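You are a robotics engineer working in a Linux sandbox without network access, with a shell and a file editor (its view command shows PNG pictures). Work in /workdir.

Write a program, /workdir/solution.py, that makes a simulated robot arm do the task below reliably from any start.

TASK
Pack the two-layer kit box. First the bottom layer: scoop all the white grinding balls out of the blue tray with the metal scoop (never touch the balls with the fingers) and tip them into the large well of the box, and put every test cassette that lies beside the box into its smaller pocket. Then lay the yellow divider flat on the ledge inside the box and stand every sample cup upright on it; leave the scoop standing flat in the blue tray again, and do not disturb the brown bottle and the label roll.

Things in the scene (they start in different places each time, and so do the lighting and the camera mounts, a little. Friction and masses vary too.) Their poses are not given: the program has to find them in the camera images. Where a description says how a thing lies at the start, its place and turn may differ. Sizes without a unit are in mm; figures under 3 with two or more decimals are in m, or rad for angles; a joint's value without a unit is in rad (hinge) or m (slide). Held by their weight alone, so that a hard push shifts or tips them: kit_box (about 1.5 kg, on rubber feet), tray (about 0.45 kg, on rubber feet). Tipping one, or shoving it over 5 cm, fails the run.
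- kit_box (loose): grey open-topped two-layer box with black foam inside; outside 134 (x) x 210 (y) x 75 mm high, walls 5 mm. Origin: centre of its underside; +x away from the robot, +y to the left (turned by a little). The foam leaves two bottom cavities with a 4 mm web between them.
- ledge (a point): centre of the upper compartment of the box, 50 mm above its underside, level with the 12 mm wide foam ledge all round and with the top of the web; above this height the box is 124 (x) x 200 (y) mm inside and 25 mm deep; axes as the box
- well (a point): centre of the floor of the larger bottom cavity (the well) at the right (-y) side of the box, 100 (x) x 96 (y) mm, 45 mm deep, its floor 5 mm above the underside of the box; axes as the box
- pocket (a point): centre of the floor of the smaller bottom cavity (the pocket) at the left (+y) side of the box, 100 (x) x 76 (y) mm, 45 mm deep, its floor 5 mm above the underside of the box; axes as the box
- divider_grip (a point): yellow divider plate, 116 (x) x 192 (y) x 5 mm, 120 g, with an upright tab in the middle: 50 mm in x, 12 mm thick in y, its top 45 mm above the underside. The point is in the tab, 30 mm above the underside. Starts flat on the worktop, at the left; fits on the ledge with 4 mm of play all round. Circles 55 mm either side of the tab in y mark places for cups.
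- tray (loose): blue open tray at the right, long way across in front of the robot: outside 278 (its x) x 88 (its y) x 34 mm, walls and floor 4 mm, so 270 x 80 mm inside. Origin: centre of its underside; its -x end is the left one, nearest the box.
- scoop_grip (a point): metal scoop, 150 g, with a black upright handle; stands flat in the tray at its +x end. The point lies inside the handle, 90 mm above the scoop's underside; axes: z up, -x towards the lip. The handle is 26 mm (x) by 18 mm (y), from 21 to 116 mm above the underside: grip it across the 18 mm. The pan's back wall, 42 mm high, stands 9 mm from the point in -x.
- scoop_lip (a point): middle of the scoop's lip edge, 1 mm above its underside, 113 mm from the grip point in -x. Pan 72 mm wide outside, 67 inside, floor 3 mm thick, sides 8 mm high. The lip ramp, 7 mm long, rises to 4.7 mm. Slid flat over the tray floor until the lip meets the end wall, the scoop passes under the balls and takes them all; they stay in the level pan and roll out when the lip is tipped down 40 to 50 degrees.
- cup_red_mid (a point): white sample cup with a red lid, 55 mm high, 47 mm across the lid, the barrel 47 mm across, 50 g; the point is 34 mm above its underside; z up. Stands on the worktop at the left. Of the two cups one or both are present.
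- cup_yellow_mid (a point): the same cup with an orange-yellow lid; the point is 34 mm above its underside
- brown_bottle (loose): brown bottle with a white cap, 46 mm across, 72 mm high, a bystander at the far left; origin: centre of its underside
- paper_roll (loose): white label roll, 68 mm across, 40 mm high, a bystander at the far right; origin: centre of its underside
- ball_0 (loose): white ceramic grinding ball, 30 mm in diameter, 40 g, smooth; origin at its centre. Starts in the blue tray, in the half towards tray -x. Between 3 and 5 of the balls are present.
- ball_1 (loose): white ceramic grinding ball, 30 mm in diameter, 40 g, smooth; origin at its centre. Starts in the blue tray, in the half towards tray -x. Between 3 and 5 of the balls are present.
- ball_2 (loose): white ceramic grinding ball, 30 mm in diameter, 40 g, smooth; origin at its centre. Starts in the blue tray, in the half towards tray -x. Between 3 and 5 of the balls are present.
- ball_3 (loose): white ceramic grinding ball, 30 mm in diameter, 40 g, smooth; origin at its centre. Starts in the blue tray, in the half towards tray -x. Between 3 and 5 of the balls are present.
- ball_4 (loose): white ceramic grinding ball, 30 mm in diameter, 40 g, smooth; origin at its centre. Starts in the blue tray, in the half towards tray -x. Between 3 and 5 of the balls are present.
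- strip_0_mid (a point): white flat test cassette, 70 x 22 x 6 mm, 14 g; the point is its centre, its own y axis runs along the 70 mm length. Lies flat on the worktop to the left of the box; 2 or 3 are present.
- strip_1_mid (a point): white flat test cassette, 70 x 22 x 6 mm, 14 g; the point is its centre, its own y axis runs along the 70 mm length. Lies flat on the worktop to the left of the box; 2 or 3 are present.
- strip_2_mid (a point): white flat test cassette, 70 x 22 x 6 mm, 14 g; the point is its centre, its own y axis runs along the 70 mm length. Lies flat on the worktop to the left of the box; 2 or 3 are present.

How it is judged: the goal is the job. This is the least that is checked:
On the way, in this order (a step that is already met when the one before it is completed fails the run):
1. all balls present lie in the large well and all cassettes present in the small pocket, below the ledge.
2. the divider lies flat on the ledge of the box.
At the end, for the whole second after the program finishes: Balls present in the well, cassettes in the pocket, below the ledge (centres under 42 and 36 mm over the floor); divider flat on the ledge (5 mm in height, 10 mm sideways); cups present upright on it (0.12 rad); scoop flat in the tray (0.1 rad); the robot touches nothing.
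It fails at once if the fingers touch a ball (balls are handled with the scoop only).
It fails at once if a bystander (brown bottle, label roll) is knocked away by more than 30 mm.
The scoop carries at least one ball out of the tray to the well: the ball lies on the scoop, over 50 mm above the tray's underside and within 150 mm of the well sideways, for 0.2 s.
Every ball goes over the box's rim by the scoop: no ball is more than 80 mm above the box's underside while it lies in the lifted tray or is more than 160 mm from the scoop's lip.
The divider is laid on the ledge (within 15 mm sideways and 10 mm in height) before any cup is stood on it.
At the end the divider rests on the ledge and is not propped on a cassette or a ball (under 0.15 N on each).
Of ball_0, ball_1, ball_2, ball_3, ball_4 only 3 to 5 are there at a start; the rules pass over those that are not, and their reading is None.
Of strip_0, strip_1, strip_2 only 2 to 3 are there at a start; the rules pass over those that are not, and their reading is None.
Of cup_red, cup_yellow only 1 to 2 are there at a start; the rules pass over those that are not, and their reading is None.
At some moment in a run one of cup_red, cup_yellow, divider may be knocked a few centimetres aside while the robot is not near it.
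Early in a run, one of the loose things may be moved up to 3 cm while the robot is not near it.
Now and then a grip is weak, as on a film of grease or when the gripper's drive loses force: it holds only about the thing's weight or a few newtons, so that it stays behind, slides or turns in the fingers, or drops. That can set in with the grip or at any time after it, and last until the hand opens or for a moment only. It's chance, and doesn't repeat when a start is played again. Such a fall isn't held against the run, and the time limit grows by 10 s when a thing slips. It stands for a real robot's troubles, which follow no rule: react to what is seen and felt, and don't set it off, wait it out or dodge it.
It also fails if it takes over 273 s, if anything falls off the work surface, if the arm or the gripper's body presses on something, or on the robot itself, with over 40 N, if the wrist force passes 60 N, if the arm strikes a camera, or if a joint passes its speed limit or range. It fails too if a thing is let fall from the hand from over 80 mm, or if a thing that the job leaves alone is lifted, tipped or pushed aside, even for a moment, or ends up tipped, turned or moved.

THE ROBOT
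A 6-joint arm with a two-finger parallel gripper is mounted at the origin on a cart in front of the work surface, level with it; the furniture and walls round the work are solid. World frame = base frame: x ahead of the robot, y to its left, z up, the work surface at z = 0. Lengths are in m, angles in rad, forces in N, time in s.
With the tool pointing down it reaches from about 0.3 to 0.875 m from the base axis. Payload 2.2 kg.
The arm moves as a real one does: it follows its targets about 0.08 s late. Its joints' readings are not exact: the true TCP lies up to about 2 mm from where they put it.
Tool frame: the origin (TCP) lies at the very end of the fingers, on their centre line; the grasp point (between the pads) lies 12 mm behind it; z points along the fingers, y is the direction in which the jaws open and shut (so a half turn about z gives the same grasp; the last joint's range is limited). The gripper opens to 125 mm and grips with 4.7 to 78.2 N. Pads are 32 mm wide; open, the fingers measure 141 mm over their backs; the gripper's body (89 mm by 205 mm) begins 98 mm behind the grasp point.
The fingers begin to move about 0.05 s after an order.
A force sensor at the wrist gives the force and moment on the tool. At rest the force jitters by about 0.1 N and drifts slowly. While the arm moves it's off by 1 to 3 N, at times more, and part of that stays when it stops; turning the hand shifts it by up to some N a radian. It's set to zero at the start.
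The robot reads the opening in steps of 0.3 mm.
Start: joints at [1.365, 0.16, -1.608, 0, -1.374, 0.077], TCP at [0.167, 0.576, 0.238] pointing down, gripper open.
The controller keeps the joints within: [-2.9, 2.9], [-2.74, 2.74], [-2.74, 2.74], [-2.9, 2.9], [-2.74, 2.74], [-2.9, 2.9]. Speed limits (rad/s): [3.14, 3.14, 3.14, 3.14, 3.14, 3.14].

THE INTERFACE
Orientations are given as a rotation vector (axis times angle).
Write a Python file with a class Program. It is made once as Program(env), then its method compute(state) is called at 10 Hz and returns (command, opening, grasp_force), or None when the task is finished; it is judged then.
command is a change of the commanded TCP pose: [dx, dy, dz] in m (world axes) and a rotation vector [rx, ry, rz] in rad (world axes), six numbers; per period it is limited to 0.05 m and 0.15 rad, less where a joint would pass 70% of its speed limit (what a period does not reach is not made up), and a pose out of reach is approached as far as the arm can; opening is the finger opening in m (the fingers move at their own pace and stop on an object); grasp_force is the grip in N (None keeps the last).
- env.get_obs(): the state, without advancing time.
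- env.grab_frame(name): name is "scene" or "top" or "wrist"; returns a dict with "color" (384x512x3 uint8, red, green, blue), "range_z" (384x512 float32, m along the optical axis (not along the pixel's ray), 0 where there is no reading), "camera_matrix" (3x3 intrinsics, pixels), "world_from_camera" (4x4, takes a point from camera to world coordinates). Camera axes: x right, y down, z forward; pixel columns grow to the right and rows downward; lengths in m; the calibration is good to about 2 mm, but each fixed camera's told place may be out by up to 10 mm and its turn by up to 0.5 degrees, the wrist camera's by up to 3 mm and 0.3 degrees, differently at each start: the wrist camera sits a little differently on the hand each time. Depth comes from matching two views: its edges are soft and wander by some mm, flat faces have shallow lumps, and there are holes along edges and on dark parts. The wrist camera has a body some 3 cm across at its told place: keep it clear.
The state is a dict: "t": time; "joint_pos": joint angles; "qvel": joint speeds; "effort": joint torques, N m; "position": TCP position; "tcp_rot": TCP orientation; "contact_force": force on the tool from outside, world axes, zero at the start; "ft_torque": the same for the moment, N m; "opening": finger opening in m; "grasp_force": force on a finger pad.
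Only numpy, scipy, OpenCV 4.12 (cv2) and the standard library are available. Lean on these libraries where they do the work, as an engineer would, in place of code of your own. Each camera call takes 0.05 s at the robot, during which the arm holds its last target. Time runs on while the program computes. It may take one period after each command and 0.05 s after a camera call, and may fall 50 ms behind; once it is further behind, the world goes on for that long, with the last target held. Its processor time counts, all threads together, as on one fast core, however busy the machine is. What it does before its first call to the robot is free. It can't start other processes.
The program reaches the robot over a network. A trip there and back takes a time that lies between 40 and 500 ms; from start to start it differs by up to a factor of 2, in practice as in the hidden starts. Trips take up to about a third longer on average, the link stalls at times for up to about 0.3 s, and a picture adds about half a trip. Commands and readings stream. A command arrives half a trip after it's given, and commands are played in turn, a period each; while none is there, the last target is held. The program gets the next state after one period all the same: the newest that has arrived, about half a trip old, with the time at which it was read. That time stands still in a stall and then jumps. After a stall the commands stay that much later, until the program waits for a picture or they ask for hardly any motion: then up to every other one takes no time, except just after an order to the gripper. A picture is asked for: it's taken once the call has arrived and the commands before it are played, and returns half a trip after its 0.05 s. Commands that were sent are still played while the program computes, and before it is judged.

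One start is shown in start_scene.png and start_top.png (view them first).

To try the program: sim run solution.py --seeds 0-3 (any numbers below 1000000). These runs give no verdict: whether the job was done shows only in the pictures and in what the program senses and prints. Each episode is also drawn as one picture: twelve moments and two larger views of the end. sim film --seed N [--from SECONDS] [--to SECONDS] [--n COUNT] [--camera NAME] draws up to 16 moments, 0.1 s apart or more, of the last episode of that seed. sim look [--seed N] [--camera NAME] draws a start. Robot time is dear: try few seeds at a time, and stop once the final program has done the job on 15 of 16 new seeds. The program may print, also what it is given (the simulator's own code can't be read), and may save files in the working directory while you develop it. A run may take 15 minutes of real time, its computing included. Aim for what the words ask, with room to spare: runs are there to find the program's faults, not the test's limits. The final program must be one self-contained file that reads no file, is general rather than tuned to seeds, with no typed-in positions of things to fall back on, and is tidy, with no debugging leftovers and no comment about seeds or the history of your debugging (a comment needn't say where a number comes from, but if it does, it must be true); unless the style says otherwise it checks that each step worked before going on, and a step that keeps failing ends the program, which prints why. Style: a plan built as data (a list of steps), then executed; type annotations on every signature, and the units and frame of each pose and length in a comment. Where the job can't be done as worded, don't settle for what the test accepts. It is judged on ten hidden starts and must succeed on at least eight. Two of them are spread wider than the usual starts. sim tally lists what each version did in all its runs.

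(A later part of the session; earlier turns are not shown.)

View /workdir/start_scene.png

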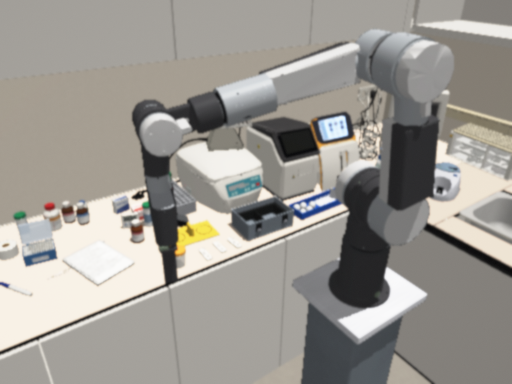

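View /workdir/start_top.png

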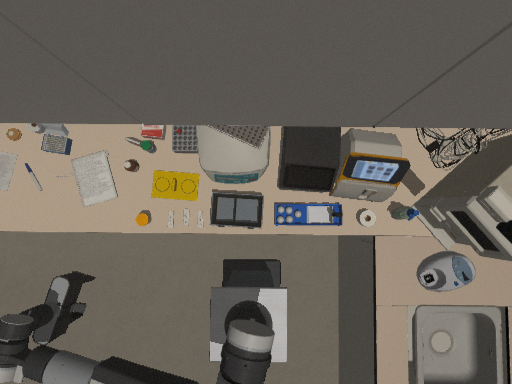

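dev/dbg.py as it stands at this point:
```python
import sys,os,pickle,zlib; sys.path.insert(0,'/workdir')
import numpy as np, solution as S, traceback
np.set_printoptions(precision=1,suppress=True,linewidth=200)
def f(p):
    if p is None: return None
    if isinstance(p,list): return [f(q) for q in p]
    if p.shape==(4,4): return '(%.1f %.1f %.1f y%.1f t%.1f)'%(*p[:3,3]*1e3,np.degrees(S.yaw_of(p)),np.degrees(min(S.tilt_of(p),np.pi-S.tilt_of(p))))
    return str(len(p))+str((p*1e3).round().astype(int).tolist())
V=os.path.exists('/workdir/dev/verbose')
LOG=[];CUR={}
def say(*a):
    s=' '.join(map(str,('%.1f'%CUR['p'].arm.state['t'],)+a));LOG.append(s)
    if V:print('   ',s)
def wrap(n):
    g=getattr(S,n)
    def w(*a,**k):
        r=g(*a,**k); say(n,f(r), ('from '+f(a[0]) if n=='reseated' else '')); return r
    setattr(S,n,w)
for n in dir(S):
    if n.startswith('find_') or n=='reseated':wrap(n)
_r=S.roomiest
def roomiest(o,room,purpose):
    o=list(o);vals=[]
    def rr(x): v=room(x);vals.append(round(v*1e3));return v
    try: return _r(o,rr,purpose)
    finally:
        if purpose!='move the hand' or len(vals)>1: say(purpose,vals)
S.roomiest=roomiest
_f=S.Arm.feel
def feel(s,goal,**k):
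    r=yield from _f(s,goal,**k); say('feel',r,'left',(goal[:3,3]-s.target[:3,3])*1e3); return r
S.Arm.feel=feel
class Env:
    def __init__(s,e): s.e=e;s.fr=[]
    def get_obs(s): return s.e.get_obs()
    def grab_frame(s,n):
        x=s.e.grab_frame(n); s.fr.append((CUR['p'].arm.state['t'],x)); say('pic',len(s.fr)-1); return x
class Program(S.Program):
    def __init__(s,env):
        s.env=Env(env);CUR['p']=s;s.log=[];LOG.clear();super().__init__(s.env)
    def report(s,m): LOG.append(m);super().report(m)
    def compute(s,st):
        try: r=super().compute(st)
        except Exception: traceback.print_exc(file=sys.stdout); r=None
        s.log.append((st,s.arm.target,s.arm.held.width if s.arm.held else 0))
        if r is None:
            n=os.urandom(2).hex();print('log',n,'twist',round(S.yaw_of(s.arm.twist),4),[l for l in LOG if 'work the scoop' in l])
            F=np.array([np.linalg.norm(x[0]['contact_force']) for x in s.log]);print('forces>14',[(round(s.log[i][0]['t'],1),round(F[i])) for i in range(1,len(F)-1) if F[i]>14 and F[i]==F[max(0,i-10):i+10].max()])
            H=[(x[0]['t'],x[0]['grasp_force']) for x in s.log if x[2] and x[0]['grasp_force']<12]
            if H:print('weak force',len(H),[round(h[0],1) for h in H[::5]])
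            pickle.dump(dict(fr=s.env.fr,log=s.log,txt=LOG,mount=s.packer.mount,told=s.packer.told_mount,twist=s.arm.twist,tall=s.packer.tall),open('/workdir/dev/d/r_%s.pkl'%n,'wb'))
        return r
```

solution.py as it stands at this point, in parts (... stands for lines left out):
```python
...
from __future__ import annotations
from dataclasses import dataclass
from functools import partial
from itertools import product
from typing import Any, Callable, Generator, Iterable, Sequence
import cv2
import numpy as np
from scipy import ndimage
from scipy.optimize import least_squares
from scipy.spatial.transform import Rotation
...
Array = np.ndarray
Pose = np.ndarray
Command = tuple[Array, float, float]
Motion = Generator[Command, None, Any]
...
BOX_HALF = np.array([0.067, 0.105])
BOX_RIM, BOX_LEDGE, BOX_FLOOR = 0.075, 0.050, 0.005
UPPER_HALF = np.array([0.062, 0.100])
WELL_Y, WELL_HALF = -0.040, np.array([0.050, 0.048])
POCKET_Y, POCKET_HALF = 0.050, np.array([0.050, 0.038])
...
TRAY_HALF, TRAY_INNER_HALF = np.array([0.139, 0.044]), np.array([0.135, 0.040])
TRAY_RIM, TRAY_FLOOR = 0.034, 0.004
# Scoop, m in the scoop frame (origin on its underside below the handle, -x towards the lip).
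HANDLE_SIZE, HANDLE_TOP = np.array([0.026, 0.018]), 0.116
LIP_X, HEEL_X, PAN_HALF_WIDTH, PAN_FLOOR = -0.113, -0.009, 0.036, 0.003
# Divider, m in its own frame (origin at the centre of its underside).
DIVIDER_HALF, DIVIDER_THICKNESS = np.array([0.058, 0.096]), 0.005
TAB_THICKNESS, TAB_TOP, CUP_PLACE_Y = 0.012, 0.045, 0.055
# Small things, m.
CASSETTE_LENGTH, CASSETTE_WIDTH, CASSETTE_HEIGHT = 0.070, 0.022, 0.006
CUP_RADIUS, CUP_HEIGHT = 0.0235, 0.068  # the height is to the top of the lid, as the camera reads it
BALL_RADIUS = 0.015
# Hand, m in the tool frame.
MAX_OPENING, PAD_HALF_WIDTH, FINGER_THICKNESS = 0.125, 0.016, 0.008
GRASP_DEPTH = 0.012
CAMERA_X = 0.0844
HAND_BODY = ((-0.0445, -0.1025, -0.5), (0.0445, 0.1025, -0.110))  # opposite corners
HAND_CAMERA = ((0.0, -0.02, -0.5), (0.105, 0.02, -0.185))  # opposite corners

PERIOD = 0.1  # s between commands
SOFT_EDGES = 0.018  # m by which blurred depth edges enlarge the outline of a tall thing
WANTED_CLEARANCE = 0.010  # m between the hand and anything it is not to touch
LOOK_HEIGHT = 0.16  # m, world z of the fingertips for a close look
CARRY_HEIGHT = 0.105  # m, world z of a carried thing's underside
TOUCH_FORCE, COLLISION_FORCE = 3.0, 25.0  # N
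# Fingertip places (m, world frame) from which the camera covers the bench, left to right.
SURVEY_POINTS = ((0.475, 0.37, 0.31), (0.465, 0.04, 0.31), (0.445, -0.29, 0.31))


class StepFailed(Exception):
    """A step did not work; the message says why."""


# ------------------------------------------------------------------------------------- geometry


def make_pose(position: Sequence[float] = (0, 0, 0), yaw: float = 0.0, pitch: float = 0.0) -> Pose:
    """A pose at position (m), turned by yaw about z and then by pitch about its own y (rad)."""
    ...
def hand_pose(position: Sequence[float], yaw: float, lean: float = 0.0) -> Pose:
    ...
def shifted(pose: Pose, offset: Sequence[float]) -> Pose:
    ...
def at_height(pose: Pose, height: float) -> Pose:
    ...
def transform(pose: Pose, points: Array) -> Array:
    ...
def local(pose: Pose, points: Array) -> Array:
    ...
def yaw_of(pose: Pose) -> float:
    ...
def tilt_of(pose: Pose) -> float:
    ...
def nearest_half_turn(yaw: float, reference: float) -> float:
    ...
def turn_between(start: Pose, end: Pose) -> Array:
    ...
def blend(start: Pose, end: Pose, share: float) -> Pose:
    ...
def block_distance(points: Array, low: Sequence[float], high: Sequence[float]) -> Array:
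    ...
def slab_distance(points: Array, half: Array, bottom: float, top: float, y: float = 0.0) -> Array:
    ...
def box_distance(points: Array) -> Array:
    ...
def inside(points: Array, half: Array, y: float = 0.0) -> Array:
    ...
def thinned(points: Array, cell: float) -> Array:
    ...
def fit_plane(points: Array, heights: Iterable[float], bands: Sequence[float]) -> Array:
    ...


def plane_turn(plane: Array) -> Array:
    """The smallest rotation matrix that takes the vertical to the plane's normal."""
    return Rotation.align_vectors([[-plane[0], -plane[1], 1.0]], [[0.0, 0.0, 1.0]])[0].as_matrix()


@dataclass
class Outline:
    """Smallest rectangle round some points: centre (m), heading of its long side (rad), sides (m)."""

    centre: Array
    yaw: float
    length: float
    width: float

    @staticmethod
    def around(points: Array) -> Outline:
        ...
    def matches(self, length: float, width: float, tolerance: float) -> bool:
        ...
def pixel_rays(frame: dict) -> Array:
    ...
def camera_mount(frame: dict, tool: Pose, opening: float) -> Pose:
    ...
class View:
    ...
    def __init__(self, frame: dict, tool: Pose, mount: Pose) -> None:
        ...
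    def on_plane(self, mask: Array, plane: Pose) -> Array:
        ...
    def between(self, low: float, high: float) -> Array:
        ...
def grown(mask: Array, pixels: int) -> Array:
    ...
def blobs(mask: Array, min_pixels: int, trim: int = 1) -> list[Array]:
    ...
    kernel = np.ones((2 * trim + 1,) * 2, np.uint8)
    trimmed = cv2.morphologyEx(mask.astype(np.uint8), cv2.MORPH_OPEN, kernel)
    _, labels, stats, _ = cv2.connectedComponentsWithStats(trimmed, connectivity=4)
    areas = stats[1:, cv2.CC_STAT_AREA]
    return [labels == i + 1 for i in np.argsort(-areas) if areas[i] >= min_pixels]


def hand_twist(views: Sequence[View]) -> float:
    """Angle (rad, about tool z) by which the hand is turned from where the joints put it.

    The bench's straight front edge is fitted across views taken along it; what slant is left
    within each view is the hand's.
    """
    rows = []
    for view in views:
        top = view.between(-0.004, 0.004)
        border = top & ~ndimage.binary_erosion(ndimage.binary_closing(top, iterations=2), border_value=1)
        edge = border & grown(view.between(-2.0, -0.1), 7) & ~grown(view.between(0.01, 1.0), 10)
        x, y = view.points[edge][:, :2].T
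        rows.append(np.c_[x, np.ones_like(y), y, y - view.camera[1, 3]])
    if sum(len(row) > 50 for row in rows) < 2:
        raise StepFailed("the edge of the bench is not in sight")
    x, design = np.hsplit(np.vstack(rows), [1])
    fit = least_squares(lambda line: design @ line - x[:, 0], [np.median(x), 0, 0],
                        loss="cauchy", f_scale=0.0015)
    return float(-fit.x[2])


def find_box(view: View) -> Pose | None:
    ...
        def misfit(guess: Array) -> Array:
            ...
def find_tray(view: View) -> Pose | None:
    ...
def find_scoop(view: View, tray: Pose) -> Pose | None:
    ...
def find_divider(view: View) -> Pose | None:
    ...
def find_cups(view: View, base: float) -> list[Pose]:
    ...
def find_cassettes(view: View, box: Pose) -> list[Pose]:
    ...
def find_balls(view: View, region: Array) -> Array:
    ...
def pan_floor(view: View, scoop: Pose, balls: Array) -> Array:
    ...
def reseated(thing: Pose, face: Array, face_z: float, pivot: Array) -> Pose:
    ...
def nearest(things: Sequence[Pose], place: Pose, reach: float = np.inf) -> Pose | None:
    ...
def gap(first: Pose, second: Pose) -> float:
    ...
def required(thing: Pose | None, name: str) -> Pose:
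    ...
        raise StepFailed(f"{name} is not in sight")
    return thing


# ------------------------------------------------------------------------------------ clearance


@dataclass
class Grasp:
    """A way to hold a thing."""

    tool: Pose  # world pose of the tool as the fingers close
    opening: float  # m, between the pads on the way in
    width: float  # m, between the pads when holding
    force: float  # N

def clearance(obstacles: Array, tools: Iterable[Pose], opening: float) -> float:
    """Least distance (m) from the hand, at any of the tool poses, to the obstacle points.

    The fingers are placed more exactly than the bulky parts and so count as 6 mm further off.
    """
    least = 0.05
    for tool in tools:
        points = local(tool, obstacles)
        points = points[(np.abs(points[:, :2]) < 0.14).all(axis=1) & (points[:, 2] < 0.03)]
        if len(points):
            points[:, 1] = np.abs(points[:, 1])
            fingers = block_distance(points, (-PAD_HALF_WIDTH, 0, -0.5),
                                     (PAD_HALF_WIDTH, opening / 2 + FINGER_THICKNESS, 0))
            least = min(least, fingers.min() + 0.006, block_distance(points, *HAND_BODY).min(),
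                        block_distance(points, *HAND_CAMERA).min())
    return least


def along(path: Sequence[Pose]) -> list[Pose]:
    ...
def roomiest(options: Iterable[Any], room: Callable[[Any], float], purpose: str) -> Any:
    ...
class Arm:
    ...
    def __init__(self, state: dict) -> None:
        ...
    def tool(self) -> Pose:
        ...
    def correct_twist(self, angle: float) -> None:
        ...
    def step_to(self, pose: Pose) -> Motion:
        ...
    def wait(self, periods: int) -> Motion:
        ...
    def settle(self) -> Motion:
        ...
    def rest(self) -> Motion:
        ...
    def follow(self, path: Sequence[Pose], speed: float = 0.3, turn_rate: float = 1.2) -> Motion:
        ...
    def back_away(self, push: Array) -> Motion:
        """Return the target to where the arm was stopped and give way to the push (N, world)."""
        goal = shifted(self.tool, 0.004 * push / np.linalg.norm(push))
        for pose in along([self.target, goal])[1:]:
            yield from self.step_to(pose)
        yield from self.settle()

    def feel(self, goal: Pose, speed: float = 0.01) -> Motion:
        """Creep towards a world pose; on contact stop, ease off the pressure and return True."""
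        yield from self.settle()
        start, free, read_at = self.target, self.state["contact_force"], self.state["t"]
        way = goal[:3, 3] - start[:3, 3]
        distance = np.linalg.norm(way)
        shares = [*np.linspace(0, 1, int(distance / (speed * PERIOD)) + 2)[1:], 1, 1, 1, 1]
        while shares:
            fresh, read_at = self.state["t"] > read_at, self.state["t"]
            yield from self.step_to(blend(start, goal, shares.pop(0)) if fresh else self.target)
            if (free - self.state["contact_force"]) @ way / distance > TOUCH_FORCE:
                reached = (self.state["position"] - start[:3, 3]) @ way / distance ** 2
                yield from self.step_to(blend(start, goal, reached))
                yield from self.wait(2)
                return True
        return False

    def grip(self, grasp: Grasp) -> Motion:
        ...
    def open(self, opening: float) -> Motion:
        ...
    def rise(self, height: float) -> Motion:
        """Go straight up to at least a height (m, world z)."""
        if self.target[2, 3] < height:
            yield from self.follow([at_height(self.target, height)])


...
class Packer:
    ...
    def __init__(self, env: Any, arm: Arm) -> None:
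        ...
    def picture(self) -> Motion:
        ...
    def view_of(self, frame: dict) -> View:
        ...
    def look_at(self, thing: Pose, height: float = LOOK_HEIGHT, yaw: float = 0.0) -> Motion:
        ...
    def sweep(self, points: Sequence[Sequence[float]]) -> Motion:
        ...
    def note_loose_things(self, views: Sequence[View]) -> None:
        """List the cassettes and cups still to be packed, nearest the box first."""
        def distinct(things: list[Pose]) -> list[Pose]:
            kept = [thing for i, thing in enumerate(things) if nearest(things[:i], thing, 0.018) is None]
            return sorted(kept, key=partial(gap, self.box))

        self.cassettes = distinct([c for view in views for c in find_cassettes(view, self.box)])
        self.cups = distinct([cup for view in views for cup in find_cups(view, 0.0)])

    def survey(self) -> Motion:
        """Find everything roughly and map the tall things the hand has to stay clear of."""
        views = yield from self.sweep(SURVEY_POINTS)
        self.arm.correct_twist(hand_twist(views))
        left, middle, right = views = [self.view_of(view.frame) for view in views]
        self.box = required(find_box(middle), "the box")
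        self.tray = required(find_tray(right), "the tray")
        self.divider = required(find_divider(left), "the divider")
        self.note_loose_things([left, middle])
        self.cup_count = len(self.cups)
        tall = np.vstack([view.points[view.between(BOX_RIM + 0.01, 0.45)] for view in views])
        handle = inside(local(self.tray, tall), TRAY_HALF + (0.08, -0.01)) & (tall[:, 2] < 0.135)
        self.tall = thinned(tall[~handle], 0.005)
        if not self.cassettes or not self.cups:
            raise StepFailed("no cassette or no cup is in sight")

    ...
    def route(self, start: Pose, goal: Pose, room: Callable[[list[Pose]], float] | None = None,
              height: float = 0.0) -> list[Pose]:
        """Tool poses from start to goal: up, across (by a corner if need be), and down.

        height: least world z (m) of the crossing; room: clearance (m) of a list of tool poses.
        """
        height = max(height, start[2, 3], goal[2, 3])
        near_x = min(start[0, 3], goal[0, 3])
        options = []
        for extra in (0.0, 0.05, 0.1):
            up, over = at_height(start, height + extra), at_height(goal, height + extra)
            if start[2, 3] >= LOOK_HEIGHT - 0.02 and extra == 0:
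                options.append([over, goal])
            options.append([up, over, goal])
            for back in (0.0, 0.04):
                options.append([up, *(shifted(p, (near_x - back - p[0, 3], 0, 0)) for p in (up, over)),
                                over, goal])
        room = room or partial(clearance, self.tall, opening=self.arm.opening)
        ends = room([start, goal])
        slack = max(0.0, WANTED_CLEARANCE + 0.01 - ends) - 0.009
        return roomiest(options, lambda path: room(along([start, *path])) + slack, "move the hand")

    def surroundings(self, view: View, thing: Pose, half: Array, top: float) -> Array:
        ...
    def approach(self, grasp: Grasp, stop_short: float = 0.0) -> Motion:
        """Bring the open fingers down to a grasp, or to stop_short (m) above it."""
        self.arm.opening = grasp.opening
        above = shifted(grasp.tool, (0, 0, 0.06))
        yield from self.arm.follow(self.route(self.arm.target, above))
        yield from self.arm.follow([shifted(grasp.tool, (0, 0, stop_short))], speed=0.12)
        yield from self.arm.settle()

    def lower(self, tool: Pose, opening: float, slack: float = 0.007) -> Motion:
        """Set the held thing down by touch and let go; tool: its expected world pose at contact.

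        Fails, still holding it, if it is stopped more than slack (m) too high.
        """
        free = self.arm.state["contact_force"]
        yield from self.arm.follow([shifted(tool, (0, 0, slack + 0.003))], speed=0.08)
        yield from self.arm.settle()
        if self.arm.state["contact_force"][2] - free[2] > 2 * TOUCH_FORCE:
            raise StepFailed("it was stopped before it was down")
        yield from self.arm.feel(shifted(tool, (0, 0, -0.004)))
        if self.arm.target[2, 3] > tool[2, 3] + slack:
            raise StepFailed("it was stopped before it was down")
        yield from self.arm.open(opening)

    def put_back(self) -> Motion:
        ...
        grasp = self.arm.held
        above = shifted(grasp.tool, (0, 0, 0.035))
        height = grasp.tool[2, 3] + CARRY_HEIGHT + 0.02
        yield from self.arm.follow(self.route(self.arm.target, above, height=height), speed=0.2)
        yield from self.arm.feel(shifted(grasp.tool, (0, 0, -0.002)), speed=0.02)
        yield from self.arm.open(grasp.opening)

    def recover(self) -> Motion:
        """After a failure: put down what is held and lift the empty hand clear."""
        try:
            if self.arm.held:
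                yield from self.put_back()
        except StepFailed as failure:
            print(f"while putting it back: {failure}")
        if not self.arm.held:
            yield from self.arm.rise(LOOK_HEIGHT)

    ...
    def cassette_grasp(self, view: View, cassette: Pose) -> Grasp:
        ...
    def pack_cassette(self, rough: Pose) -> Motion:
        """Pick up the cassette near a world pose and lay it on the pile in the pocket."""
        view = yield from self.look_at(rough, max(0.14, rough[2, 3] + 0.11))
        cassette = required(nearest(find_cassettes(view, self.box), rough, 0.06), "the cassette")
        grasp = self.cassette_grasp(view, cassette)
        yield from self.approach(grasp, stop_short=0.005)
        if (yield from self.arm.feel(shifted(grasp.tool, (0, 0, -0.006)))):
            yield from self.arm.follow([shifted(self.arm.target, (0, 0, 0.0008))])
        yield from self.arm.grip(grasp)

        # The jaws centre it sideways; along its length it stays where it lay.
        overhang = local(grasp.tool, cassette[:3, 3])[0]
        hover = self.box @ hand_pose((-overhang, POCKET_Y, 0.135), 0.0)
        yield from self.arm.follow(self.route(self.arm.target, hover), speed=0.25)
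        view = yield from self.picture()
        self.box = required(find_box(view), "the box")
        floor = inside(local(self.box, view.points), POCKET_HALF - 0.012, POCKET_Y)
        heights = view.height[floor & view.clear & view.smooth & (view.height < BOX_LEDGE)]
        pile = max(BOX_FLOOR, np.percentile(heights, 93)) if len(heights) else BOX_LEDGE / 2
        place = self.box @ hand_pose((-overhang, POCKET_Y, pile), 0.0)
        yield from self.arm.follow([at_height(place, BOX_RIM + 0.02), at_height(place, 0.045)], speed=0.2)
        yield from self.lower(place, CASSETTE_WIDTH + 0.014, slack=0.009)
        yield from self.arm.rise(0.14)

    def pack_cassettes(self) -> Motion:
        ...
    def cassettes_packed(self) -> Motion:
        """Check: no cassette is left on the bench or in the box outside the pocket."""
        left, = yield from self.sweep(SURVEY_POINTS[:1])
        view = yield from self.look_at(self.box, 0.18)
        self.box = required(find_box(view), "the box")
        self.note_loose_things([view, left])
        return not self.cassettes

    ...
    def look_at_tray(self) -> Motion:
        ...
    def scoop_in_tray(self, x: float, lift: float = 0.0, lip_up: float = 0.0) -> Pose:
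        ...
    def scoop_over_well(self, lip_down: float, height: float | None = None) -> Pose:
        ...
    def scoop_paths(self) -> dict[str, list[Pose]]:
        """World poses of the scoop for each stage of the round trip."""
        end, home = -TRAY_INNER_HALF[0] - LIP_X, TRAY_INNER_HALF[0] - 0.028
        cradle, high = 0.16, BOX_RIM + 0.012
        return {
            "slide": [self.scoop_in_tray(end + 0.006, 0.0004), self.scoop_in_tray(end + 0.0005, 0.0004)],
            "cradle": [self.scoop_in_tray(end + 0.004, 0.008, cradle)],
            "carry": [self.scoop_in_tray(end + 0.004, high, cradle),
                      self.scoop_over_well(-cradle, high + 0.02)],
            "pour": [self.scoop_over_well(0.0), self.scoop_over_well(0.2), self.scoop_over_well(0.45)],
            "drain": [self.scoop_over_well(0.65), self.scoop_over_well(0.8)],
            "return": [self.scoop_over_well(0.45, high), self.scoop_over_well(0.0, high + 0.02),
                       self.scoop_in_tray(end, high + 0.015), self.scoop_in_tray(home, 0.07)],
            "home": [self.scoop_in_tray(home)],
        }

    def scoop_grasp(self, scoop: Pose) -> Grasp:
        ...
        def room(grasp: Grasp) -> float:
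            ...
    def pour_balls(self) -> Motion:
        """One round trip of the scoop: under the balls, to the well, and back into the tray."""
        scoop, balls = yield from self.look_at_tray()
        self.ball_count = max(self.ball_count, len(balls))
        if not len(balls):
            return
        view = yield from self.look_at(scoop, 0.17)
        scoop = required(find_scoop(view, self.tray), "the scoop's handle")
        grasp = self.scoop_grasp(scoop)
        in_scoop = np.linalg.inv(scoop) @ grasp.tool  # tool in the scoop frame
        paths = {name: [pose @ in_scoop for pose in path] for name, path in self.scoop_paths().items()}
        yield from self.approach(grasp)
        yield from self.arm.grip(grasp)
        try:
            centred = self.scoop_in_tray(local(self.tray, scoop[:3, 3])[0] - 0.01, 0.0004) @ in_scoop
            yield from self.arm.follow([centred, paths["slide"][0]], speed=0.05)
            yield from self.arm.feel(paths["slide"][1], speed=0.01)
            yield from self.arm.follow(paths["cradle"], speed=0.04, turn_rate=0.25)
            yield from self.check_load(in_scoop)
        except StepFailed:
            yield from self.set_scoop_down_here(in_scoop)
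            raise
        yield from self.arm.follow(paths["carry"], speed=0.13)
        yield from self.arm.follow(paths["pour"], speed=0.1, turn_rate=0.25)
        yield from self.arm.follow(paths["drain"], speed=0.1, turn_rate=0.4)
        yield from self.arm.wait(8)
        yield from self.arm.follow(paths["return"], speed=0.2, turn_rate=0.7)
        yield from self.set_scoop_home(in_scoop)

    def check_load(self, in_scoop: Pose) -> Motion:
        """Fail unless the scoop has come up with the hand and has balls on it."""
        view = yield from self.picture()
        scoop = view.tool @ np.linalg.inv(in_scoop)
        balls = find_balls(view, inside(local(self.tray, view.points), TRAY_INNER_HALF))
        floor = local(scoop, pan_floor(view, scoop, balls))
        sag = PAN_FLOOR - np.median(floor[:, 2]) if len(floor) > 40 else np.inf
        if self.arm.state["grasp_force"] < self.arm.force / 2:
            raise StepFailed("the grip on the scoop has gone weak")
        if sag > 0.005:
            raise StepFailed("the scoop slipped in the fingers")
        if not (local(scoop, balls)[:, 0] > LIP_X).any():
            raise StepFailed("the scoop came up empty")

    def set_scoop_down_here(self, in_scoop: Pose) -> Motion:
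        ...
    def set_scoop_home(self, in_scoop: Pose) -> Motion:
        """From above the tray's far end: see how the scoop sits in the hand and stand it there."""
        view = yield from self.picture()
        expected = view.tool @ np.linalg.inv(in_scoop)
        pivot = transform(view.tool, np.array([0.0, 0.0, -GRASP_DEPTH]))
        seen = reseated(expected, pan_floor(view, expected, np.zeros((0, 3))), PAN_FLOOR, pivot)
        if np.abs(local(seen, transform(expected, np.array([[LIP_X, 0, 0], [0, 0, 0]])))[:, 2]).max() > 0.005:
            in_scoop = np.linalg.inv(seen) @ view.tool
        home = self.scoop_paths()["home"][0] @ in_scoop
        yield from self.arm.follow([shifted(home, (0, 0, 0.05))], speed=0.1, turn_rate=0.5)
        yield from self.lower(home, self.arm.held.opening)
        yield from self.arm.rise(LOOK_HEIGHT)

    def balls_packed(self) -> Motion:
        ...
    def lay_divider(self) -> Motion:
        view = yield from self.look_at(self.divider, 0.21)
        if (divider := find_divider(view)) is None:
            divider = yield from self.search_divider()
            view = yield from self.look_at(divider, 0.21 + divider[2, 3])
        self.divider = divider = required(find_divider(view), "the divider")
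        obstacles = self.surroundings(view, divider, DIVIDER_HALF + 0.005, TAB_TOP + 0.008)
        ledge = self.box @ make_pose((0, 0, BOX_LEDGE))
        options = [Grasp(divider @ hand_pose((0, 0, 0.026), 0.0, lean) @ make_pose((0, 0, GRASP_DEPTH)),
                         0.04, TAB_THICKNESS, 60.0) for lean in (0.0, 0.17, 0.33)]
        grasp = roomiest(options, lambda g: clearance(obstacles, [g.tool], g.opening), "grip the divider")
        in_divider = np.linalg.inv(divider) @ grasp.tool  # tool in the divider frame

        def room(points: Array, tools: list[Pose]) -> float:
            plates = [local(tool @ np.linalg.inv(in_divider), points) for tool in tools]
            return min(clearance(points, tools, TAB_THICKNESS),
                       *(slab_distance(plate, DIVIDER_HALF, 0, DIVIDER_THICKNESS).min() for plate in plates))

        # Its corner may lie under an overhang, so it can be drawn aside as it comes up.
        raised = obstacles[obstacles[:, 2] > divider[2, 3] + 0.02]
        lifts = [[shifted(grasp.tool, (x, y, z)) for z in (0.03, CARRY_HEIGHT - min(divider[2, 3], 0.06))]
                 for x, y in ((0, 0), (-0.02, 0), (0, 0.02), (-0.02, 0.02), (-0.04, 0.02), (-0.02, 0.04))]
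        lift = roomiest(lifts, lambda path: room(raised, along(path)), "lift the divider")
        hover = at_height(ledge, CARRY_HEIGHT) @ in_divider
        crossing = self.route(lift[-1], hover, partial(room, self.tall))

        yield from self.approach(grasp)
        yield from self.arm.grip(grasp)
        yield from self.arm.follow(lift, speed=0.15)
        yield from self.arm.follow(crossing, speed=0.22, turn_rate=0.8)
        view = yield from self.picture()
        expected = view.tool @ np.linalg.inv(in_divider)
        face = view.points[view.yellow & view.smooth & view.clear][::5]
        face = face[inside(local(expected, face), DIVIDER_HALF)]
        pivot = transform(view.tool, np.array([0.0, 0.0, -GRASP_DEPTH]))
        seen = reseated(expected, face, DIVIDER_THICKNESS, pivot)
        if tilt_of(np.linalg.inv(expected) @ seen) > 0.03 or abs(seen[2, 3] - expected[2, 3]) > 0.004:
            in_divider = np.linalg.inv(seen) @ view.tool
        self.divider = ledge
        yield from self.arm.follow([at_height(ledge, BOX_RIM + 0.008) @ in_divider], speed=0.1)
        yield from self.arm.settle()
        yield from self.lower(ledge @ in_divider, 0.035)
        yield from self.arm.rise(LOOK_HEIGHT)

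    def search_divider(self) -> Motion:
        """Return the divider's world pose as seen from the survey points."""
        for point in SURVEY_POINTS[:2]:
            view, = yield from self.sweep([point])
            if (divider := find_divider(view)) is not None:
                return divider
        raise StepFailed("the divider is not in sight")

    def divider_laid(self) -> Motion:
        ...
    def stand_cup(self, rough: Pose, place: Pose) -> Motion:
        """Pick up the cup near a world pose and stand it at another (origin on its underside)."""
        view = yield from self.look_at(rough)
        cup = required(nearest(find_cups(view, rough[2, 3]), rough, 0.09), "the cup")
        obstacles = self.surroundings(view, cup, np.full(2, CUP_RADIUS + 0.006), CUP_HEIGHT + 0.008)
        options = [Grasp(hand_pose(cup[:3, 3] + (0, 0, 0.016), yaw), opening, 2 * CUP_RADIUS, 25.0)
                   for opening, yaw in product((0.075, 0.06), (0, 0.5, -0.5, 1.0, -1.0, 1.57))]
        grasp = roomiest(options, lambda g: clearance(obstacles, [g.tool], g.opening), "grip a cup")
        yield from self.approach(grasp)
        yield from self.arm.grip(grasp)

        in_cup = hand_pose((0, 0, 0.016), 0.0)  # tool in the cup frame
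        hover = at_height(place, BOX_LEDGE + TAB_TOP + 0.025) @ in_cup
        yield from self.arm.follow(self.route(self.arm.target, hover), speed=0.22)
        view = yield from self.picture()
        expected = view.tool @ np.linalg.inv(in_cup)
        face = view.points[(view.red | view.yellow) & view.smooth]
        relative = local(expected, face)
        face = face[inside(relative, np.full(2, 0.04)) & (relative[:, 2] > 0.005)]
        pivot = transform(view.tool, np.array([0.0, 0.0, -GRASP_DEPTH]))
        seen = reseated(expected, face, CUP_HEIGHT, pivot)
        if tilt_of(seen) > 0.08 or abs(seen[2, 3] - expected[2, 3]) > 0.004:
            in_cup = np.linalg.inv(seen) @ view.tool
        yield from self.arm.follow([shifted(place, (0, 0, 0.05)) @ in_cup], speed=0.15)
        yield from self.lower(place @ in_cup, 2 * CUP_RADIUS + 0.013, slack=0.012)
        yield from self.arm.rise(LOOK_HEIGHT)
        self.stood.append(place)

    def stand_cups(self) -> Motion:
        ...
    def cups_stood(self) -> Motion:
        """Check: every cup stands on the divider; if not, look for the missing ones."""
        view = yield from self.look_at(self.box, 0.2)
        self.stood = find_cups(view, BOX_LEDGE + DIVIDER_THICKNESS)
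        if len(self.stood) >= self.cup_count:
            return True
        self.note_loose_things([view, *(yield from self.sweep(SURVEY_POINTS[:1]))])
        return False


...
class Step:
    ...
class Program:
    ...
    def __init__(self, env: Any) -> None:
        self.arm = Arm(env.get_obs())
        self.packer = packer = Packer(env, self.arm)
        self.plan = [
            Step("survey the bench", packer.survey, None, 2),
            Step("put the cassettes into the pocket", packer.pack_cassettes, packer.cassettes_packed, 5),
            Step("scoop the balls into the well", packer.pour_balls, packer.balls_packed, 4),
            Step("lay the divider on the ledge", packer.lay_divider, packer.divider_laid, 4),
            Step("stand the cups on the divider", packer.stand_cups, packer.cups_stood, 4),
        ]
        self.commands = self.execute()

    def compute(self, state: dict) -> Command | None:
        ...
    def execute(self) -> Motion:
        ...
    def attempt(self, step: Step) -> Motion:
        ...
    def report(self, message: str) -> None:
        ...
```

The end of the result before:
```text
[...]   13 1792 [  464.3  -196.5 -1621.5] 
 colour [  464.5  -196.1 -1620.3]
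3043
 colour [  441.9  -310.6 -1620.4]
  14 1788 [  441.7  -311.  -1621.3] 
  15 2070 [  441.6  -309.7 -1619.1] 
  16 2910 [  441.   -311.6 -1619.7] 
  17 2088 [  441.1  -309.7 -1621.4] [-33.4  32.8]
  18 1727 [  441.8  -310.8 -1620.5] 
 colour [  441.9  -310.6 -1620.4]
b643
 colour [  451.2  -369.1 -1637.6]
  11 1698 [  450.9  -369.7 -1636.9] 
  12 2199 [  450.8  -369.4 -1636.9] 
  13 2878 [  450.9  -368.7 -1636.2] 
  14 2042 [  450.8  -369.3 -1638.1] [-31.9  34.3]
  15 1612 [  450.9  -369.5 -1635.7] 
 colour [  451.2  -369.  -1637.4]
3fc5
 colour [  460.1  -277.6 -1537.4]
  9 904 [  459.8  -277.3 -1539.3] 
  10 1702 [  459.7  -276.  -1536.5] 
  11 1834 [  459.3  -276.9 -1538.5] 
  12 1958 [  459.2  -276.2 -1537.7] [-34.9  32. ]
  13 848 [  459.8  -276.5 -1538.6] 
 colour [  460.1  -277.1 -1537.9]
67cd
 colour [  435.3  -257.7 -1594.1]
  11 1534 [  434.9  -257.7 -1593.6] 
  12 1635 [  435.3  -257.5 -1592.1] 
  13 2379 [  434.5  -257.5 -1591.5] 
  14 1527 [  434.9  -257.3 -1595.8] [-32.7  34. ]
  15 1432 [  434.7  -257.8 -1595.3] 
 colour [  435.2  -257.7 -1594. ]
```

```bash
cd /workdir; python3 - <<'E'
s=open('solution.py').read()
def rep(a,b,n=1):
    global s
    assert s.count(a)==n,(s.count(a),a)
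    s=s.replace(a,b)
def between(a,b,new):
    global s
    i=s.index(a);j=s.index(b,i);s=s[:i]+new+s[j:]
between("HAND_BODY =","\nPERIOD",'''HAND_BLOCKS = (  # opposite corners
    ((-0.0445, -0.1025, -0.33), (0.0445, 0.1025, -0.110)),  # gripper body
    ((0.0, -0.02, -0.33), (0.105, 0.02, -0.185)),  # camera
    ((-0.07, -0.07, -0.45), (0.07, 0.07, -0.30)),  # wrist
)
''')
rep('''            least = min(least, fingers.min() + 0.006, block_distance(points, *HAND_BODY).min(),
                        block_distance(points, *HAND_CAMERA).min())
''','''            least = min(least, fingers.min() + 0.006,
                        *(block_distance(points, *block).min() for block in HAND_BLOCKS))
''')
rep("(-PAD_HALF_WIDTH, 0, -0.5)","(-PAD_HALF_WIDTH, 0, -0.11)")
rep("TAB_THICKNESS, TAB_TOP, CUP_PLACE_Y = 0.012, 0.045, 0.055","TAB_LENGTH, TAB_THICKNESS, TAB_TOP, CUP_PLACE_Y = 0.050, 0.012, 0.045, 0.055")
between("# Fingertip places","\n\nclass StepFailed",'''CROSSING_HEIGHT = 0.135  # m, least world z of the fingertips when crossing the bench
# Fingertip places (m, world frame) from which the camera covers the bench.
LEFT_FRONT, LEFT_BACK = (0.40, 0.40, 0.27), (0.485, 0.37, 0.31)
MIDDLE, RIGHT = (0.465, 0.04, 0.31), (0.445, -0.29, 0.31)
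''')
# feel / rise / firmly
rep("speed: float = 0.01) -> Motion:\n        \"\"\"Creep","speed: float = 0.008) -> Motion:\n        \"\"\"Creep")
between("        while shares:","    def grip(",'''
        def pressure() -> float:
            return (free - self.state["contact_force"]) @ way / distance

        while shares:
            fresh, read_at = self.state["t"] > read_at, self.state["t"]
            yield from self.step_to(blend(start, goal, shares.pop(0)) if fresh else self.target)
            if pressure() > TOUCH_FORCE:
                reached = (self.state["position"] - start[:3, 3]) @ way / distance
                for back in (0.0008, 0.0015, 0.0022, 0.003):
                    yield from self.step_to(blend(start, goal, (reached - back) / distance))
                    yield from self.wait(5)
                    if pressure() < TOUCH_FORCE:
                        break
                return True
        return False

    def firmly(self, motion: Motion) -> Motion:
        """Run a motion, but fail as soon as the pads lose most of their force."""
        for command in motion:
            yield command
            if self.state["grasp_force"] < self.force / 2:
                raise StepFailed("the grip has gone weak")

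''')
between('''        """Go straight up to''',"\n\n# ----",'''        """Go straight up to at least a height (m, world z), slowly at first to keep the line."""
        for level, speed in ((min(height, self.target[2, 3] + 0.045), 0.07), (height, 0.2)):
            if self.target[2, 3] < level:
                yield from self.follow([at_height(self.target, level)], speed)
''')
# survey
rep('''        views = yield from self.sweep(SURVEY_POINTS)
''','''        overhead = overhead_points(self.env.grab_frame("top"))
        views = yield from self.sweep([LEFT_FRONT, LEFT_BACK, MIDDLE, RIGHT])
''')
rep("left, middle, right = views = [","front, left, middle, right = views = [")
rep('''        self.note_loose_things([left, middle])
        self.cup_count = len(self.cups)
''','''        self.note_loose_things([front, left, middle])
''')
rep("self.tall = thinned(tall[~handle], 0.005)","self.tall = np.vstack([thinned(tall[~handle], 0.005), overhead])")
rep('''find_cups(view, 0.0)])
''','''find_cups(view, 0.0)])
        self.cup_count = max(self.cup_count, len(self.cups) + len(self.stood))
''')
rep('''def hand_twist(''','''def overhead_points(frame: dict) -> Array:
    """World points (m) on what hangs above the bench, from a picture of the fixed top camera."""
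    depth = frame["range_z"]
    steady = cv2.morphologyEx(depth, cv2.MORPH_GRADIENT, np.ones((3, 3))) < 0.05
    points = transform(frame["world_from_camera"], pixel_rays(frame) * depth[..., None])[steady & (depth > 0)]
    above_bench = (points[:, 0] > LEFT_BACK[0]) & (points[:, 2] > 0.5) & (points[:, 2] < 0.85)
    return thinned(points[above_bench], 0.015)


def hand_twist(''')
between("        height = max(height, start[2, 3]","        room = room or",'''        lowest = max(height, CROSSING_HEIGHT, goal[2, 3])
        level = max(lowest, start[2, 3])
        near_x = min(start[0, 3], goal[0, 3])
        options = [[at_height(goal, level), goal]] if start[2, 3] >= lowest - 0.002 or start[2, 3] > 0.155 else []
        for z in (level, lowest, level + 0.05, level + 0.1):
            up, over = at_height(start, z), at_height(goal, z)
            options.append([up, over, goal])
            for back in (0.0, 0.04):
                corners = [shifted(pose, (near_x - back - pose[0, 3], 0, 0)) for pose in (up, over)]
                options.append([up, *corners, over, goal])
''')
rep('''options = [[at_height(goal, level), goal]] if start[2, 3] >= lowest - 0.002 or start[2, 3] > 0.155 else []''','''options = [[at_height(goal, level), goal]] if start[2, 3] > LOOK_HEIGHT - 0.005 else []''')
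between("    def lower(","    def recover(",'''    def take(self, grasp: Grasp) -> Motion:
        """Close on a thing and ease it off its support; fails if the grip does not hold."""
        yield from self.arm.grip(grasp)
        yield from self.arm.firmly(self.arm.follow([shifted(self.arm.target, (0, 0, 0.008))], speed=0.04))
        yield from self.arm.firmly(self.arm.settle())

    def lower(self, tool: Pose, creep: float) -> Motion:
        """Set the held thing down, by touch over the last stretch (creep, m).

        tool: the tool's world pose when it is down. Returns False if it is stopped too high.
        """
        yield from self.arm.follow([shifted(tool, (0, 0, creep))], speed=0.07)
        yield from self.arm.feel(shifted(tool, (0, 0, -0.005)))
        return self.arm.target[2, 3] < tool[2, 3] + 0.011

    def insert(self, tool: Pose, depth: float, nudges: Sequence[Sequence[float]]) -> Motion:
        """Lower the held thing between walls that stand depth (m) high, and let go.

        tool: the tool's world pose when it is down; nudges: world offsets (m) to try in turn
        if it catches on the rim.
        """
        for nudge in [(0, 0, 0), *nudges]:
            yield from self.arm.follow([shifted(tool, np.add(nudge, (0, 0, depth + 0.007)))], speed=0.07)
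            yield from self.arm.rest()
            if (yield from self.lower(shifted(tool, nudge), depth + 0.007)):
                yield from self.release(self.arm.held.opening)
                return
            yield from self.arm.follow([at_height(self.arm.target, tool[2, 3] + depth + 0.007)], speed=0.05)
        raise StepFailed("it keeps catching on the rim")

    def place(self, tool: Pose, opening: float) -> Motion:
        """Set the held thing down where the tool has this world pose, and open to a width (m)."""
        if not (yield from self.lower(tool, 0.014)):
            raise StepFailed("it was stopped before it was down")
        yield from self.release(opening)

    def release(self, opening: float) -> Motion:
        """Open the fingers to a width (m) and lift the hand clear."""
        yield from self.arm.open(opening)
        yield from self.arm.rise(LOOK_HEIGHT)

    def put_back(self) -> Motion:
        """Return the held thing to where it was taken from, feeling for the worktop early."""
        grasp = self.arm.held
        if np.linalg.norm((self.arm.target - grasp.tool)[:3, 3]) > 0.015:
            above = shifted(grasp.tool, (0, 0, 0.04))
            height = grasp.tool[2, 3] + CARRY_HEIGHT + 0.02
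            yield from self.arm.follow(self.route(self.arm.target, above, height=height), speed=0.12)
        yield from self.arm.feel(shifted(grasp.tool, (0, 0, -0.002)))
        yield from self.arm.open(grasp.opening)

''')
rep('''        if (yield from self.arm.feel(shifted(grasp.tool, (0, 0, -0.006)))):
            yield from self.arm.follow([shifted(self.arm.target, (0, 0, 0.0008))])
        yield from self.arm.grip(grasp)
''','''        yield from self.arm.feel(shifted(grasp.tool, (0, 0, -0.006)))
        yield from self.take(grasp)
''')
rep('''        yield from self.arm.follow([at_height(place, BOX_RIM + 0.02), at_height(place, 0.045)], speed=0.2)
        yield from self.lower(place, CASSETTE_WIDTH + 0.014, slack=0.009)
        yield from self.arm.rise(0.14)
''','''        yield from self.arm.follow([at_height(place, BOX_RIM + 0.02), at_height(place, 0.06)], speed=0.15)
        yield from self.place(place, CASSETTE_WIDTH + 0.014)
''')
rep('''        left, = yield from self.sweep(SURVEY_POINTS[:1])
''','''        left = yield from self.sweep([LEFT_FRONT, LEFT_BACK])
''')
rep("self.note_loose_things([view, left])","self.note_loose_things([view, *left])")
# scoop
rep('''            "carry": [''','''            "lift": [self.scoop_in_tray(end + 0.004, TRAY_RIM, cradle)],
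            "carry": [''')
between("        try:\n            centred","        yield from self.arm.follow(paths[\"carry\"]",'''        try:
            centred = self.scoop_in_tray(local(self.tray, scoop[:3, 3])[0] - 0.003, 0.0004) @ in_scoop
            yield from self.arm.firmly(self.load_scoop([centred, *paths["slide"], *paths["cradle"]], in_scoop))
        except StepFailed:
            yield from self.set_scoop_down_here(in_scoop)
            raise
        yield from self.arm.follow(paths["lift"], speed=0.05)
''')
rep('''    def check_load(self, in_scoop: Pose) -> Motion:
        """Fail unless the scoop has come up with the hand and has balls on it."""
''','''    def load_scoop(self, tools: Sequence[Pose], in_scoop: Pose) -> Motion:
        """Slide under the balls to the end wall, tip the lip up, and see that they are on the pan."""
        centred, near_wall, at_wall, cradled = tools
        yield from self.arm.follow([centred, near_wall], speed=0.05)
        yield from self.arm.feel(at_wall)
        yield from self.arm.follow([cradled], speed=0.04, turn_rate=0.25)
''')
rep('''        if self.arm.state["grasp_force"] < self.arm.force / 2:
            raise StepFailed("the grip on the scoop has gone weak")
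''','')
rep('''        yield from self.lower(home, self.arm.held.opening)
        yield from self.arm.rise(LOOK_HEIGHT)
''','''        across = self.tray[:3, 1]
        yield from self.insert(home, TRAY_RIM - TRAY_FLOOR, [-0.003 * across, 0.003 * across])
''')
# divider
between("        options = [Grasp(divider @","        grasp = roomiest(options, lambda g: clearance(obstacles, [g.tool], g.opening), \"grip the div",'''        ways = [(0.0, lean, TAB_THICKNESS) for lean in (0.0, 0.17, 0.33)]
        ways += [(np.pi / 2, 0.0, TAB_LENGTH), (-np.pi / 2, 0.0, TAB_LENGTH), (-np.pi / 2, 0.25, TAB_LENGTH)]
        options = [Grasp(divider @ hand_pose((0, 0, 0.026), yaw, lean) @ make_pose((0, 0, GRASP_DEPTH)),
                         width + 0.026, width, 60.0) for yaw, lean, width in ways]
''')
rep("clearance(points, tools, TAB_THICKNESS)","clearance(points, tools, grasp.width)")
rep('''        yield from self.arm.grip(grasp)
        yield from self.arm.follow(lift, speed=0.15)''','''        yield from self.take(grasp)
        yield from self.arm.follow(lift, speed=0.12)''')
between("        self.divider = ledge\n","\n    def search_divider",'''        nudges = [self.box[:3, :3] @ (x, y, 0) for x, y in product((-0.003, 0.003), repeat=2)]
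        yield from self.arm.follow([shifted(ledge, (0, 0, 0.045)) @ in_divider], speed=0.07, turn_rate=0.5)
        yield from self.insert(ledge @ in_divider, BOX_RIM - BOX_LEDGE, nudges)
''')
rep("SURVEY_POINTS[:2]","(LEFT_BACK, LEFT_FRONT, MIDDLE)")
rep('''        yield from self.arm.grip(grasp)

        in_cup''','''        yield from self.take(grasp)

        in_cup''')
rep('''        yield from self.lower(place @ in_cup, 2 * CUP_RADIUS + 0.013, slack=0.012)
        yield from self.arm.rise(LOOK_HEIGHT)
''','''        yield from self.place(place @ in_cup, 2 * CUP_RADIUS + 0.014)
''')
between('''        """Check: every cup stands''',"\n\n@dataclass\nclass Step",'''        """Check: no cup is left on the bench, and as many stand on the divider as were ever seen."""
        left = yield from self.sweep([LEFT_FRONT, LEFT_BACK])
        view = yield from self.look_at(self.box, 0.21)
        self.stood = find_cups(view, BOX_LEDGE + DIVIDER_THICKNESS)
        self.note_loose_things([view, *left])
        return len(self.stood) == self.cup_count
''')
rep("packer.cassettes_packed, 5)","packer.cassettes_packed, 6)")
rep("packer.cups_stood, 4)","packer.cups_stood, 5)")
open('solution.py','w').write(s)
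s=open('dev/dbg.py').read()
rep("x=s.e.grab_frame(n); s.fr","x=s.e.grab_frame(n)\n        if n!='wrist': return x\n        s.fr")
rep("if 'work the scoop' in l]","if 'work the scoop' in l or 'grip the div' in l]")
rep("F[i]>14","F[i]>20");rep("forces>14","forces>20")
rep("[round(h[0],1) for h in H[::5]]","[round(h[0],1) for i,h in enumerate(H) if i==0 or h[0]-H[i-1][0]>1]")
open('dev/dbg.py','w').write(s)
E
sim run dev/dbg.py --seeds 15,10,16,17
```

```text
seed 15: ran (155.65 s, 1.72 s of it while the program computed)
  peaks (forces smoothed over 0.04 s; joint_speed as a share of its limit): {'wrist_N': 19.35, 'joint_speed': 0.47}
  printed:
       6.1 s  done: survey the bench
      58.6 s  done: put the cassettes into the pocket
      91.3 s  done: scoop the balls into the well
      93.0 s  lay the divider on the ledge: there is no room to lift the divider
      95.0 s  lay the divider on the ledge: its check did not pass
      96.8 s  lay the divider on the ledge: there is no room to lift the divider
      98.7 s  lay the divider on the ledge: its check did not pass
     120.4 s  done: lay the divider on the ledge
     154.0 s  done: stand the cups on the divider
    log 5add twist 0.0173 ['61.5 work the scoop [8, 8, 31]', '93.0 grip the divider [-25, -24, -16, 24]', '96.8 grip the divider [-25, -24, -16, 21]', '100.5 grip the divider [-25, -24, -16, 20]']
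    forces>20 []
seed 10: ran (161.92 s, 1.55 s of it while the program computed)
  peaks (forces smoothed over 0.04 s; joint_speed as a share of its limit): {'wrist_N': 25.28, 'joint_speed': 0.52}
  printed:
       6.3 s  done: survey the bench
      62.4 s  done: put the cassettes into the pocket
      95.8 s  done: scoop the balls into the well
     104.1 s  lay the divider on the ledge: the grip has gone weak
     105.8 s  lay the divider on the ledge: its check did not pass
     124.4 s  done: lay the divider on the ledge
     160.1 s  done: stand the cups on the divider
    log 6926 twist 0.0175 ['65.6 work the scoop [-4, -4, 24]', '97.5 grip the divider [11]', '107.7 grip the divider [11]']
    forces>20 [(14.1, 24), (30.8, 20), (54.8, 21)]
    weak force 16 [100.5, 114.2]
seed 16: ran (146.22 s, 1.62 s of it while the program computed)
  peaks (forces smoothed over 0.04 s; joint_speed as a share of its limit): {'wrist_N': 19.78, 'joint_speed': 0.47}
  printed:
       6.1 s  done: survey the bench
      43.3 s  put the cassettes into the pocket: the cassette is not in sight
      48.0 s  put the cassettes into the pocket: its check did not pass
      71.6 s  done: put the cassettes into the pocket
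     105.7 s  done: scoop the balls into the well
     124.6 s  done: lay the divider on the ledge
     144.4 s  done: stand the cups on the divider
    log 63c9 twist 0.0169 ['74.9 work the scoop [-28, -24, 0, 29]', '107.7 grip the divider [20]']
    forces>20 [(13.2, 20), (21.1, 22), (37.5, 22), (62.9, 21)]
seed 17: ran (119.72 s, 0.98 s of it while the program computed)
  peaks (forces smoothed over 0.04 s; joint_speed as a share of its limit): {'wrist_N': 15.76, 'joint_speed': 0.45}
  printed:
       5.9 s  done: survey the bench
      48.9 s  done: put the cassettes into the pocket
      81.0 s  done: scoop the balls into the well
      98.3 s  done: lay the divider on the ledge
     118.0 s  done: stand the cups on the divider
    log 4d12 twist 0.014 ['51.8 work the scoop [-6, -6, 19]', '82.6 grip the divider [50]']
    forces>20 []
seed 10 drawn, picture: /workdir/pics/film_25_10.png
seed 15 drawn, picture: /workdir/pics/film_25_15.png
seed 16 drawn, picture: /workdir/pics/film_25_16.png
seed 17 drawn, picture: /workdir/pics/film_25_17.png
4 run
```

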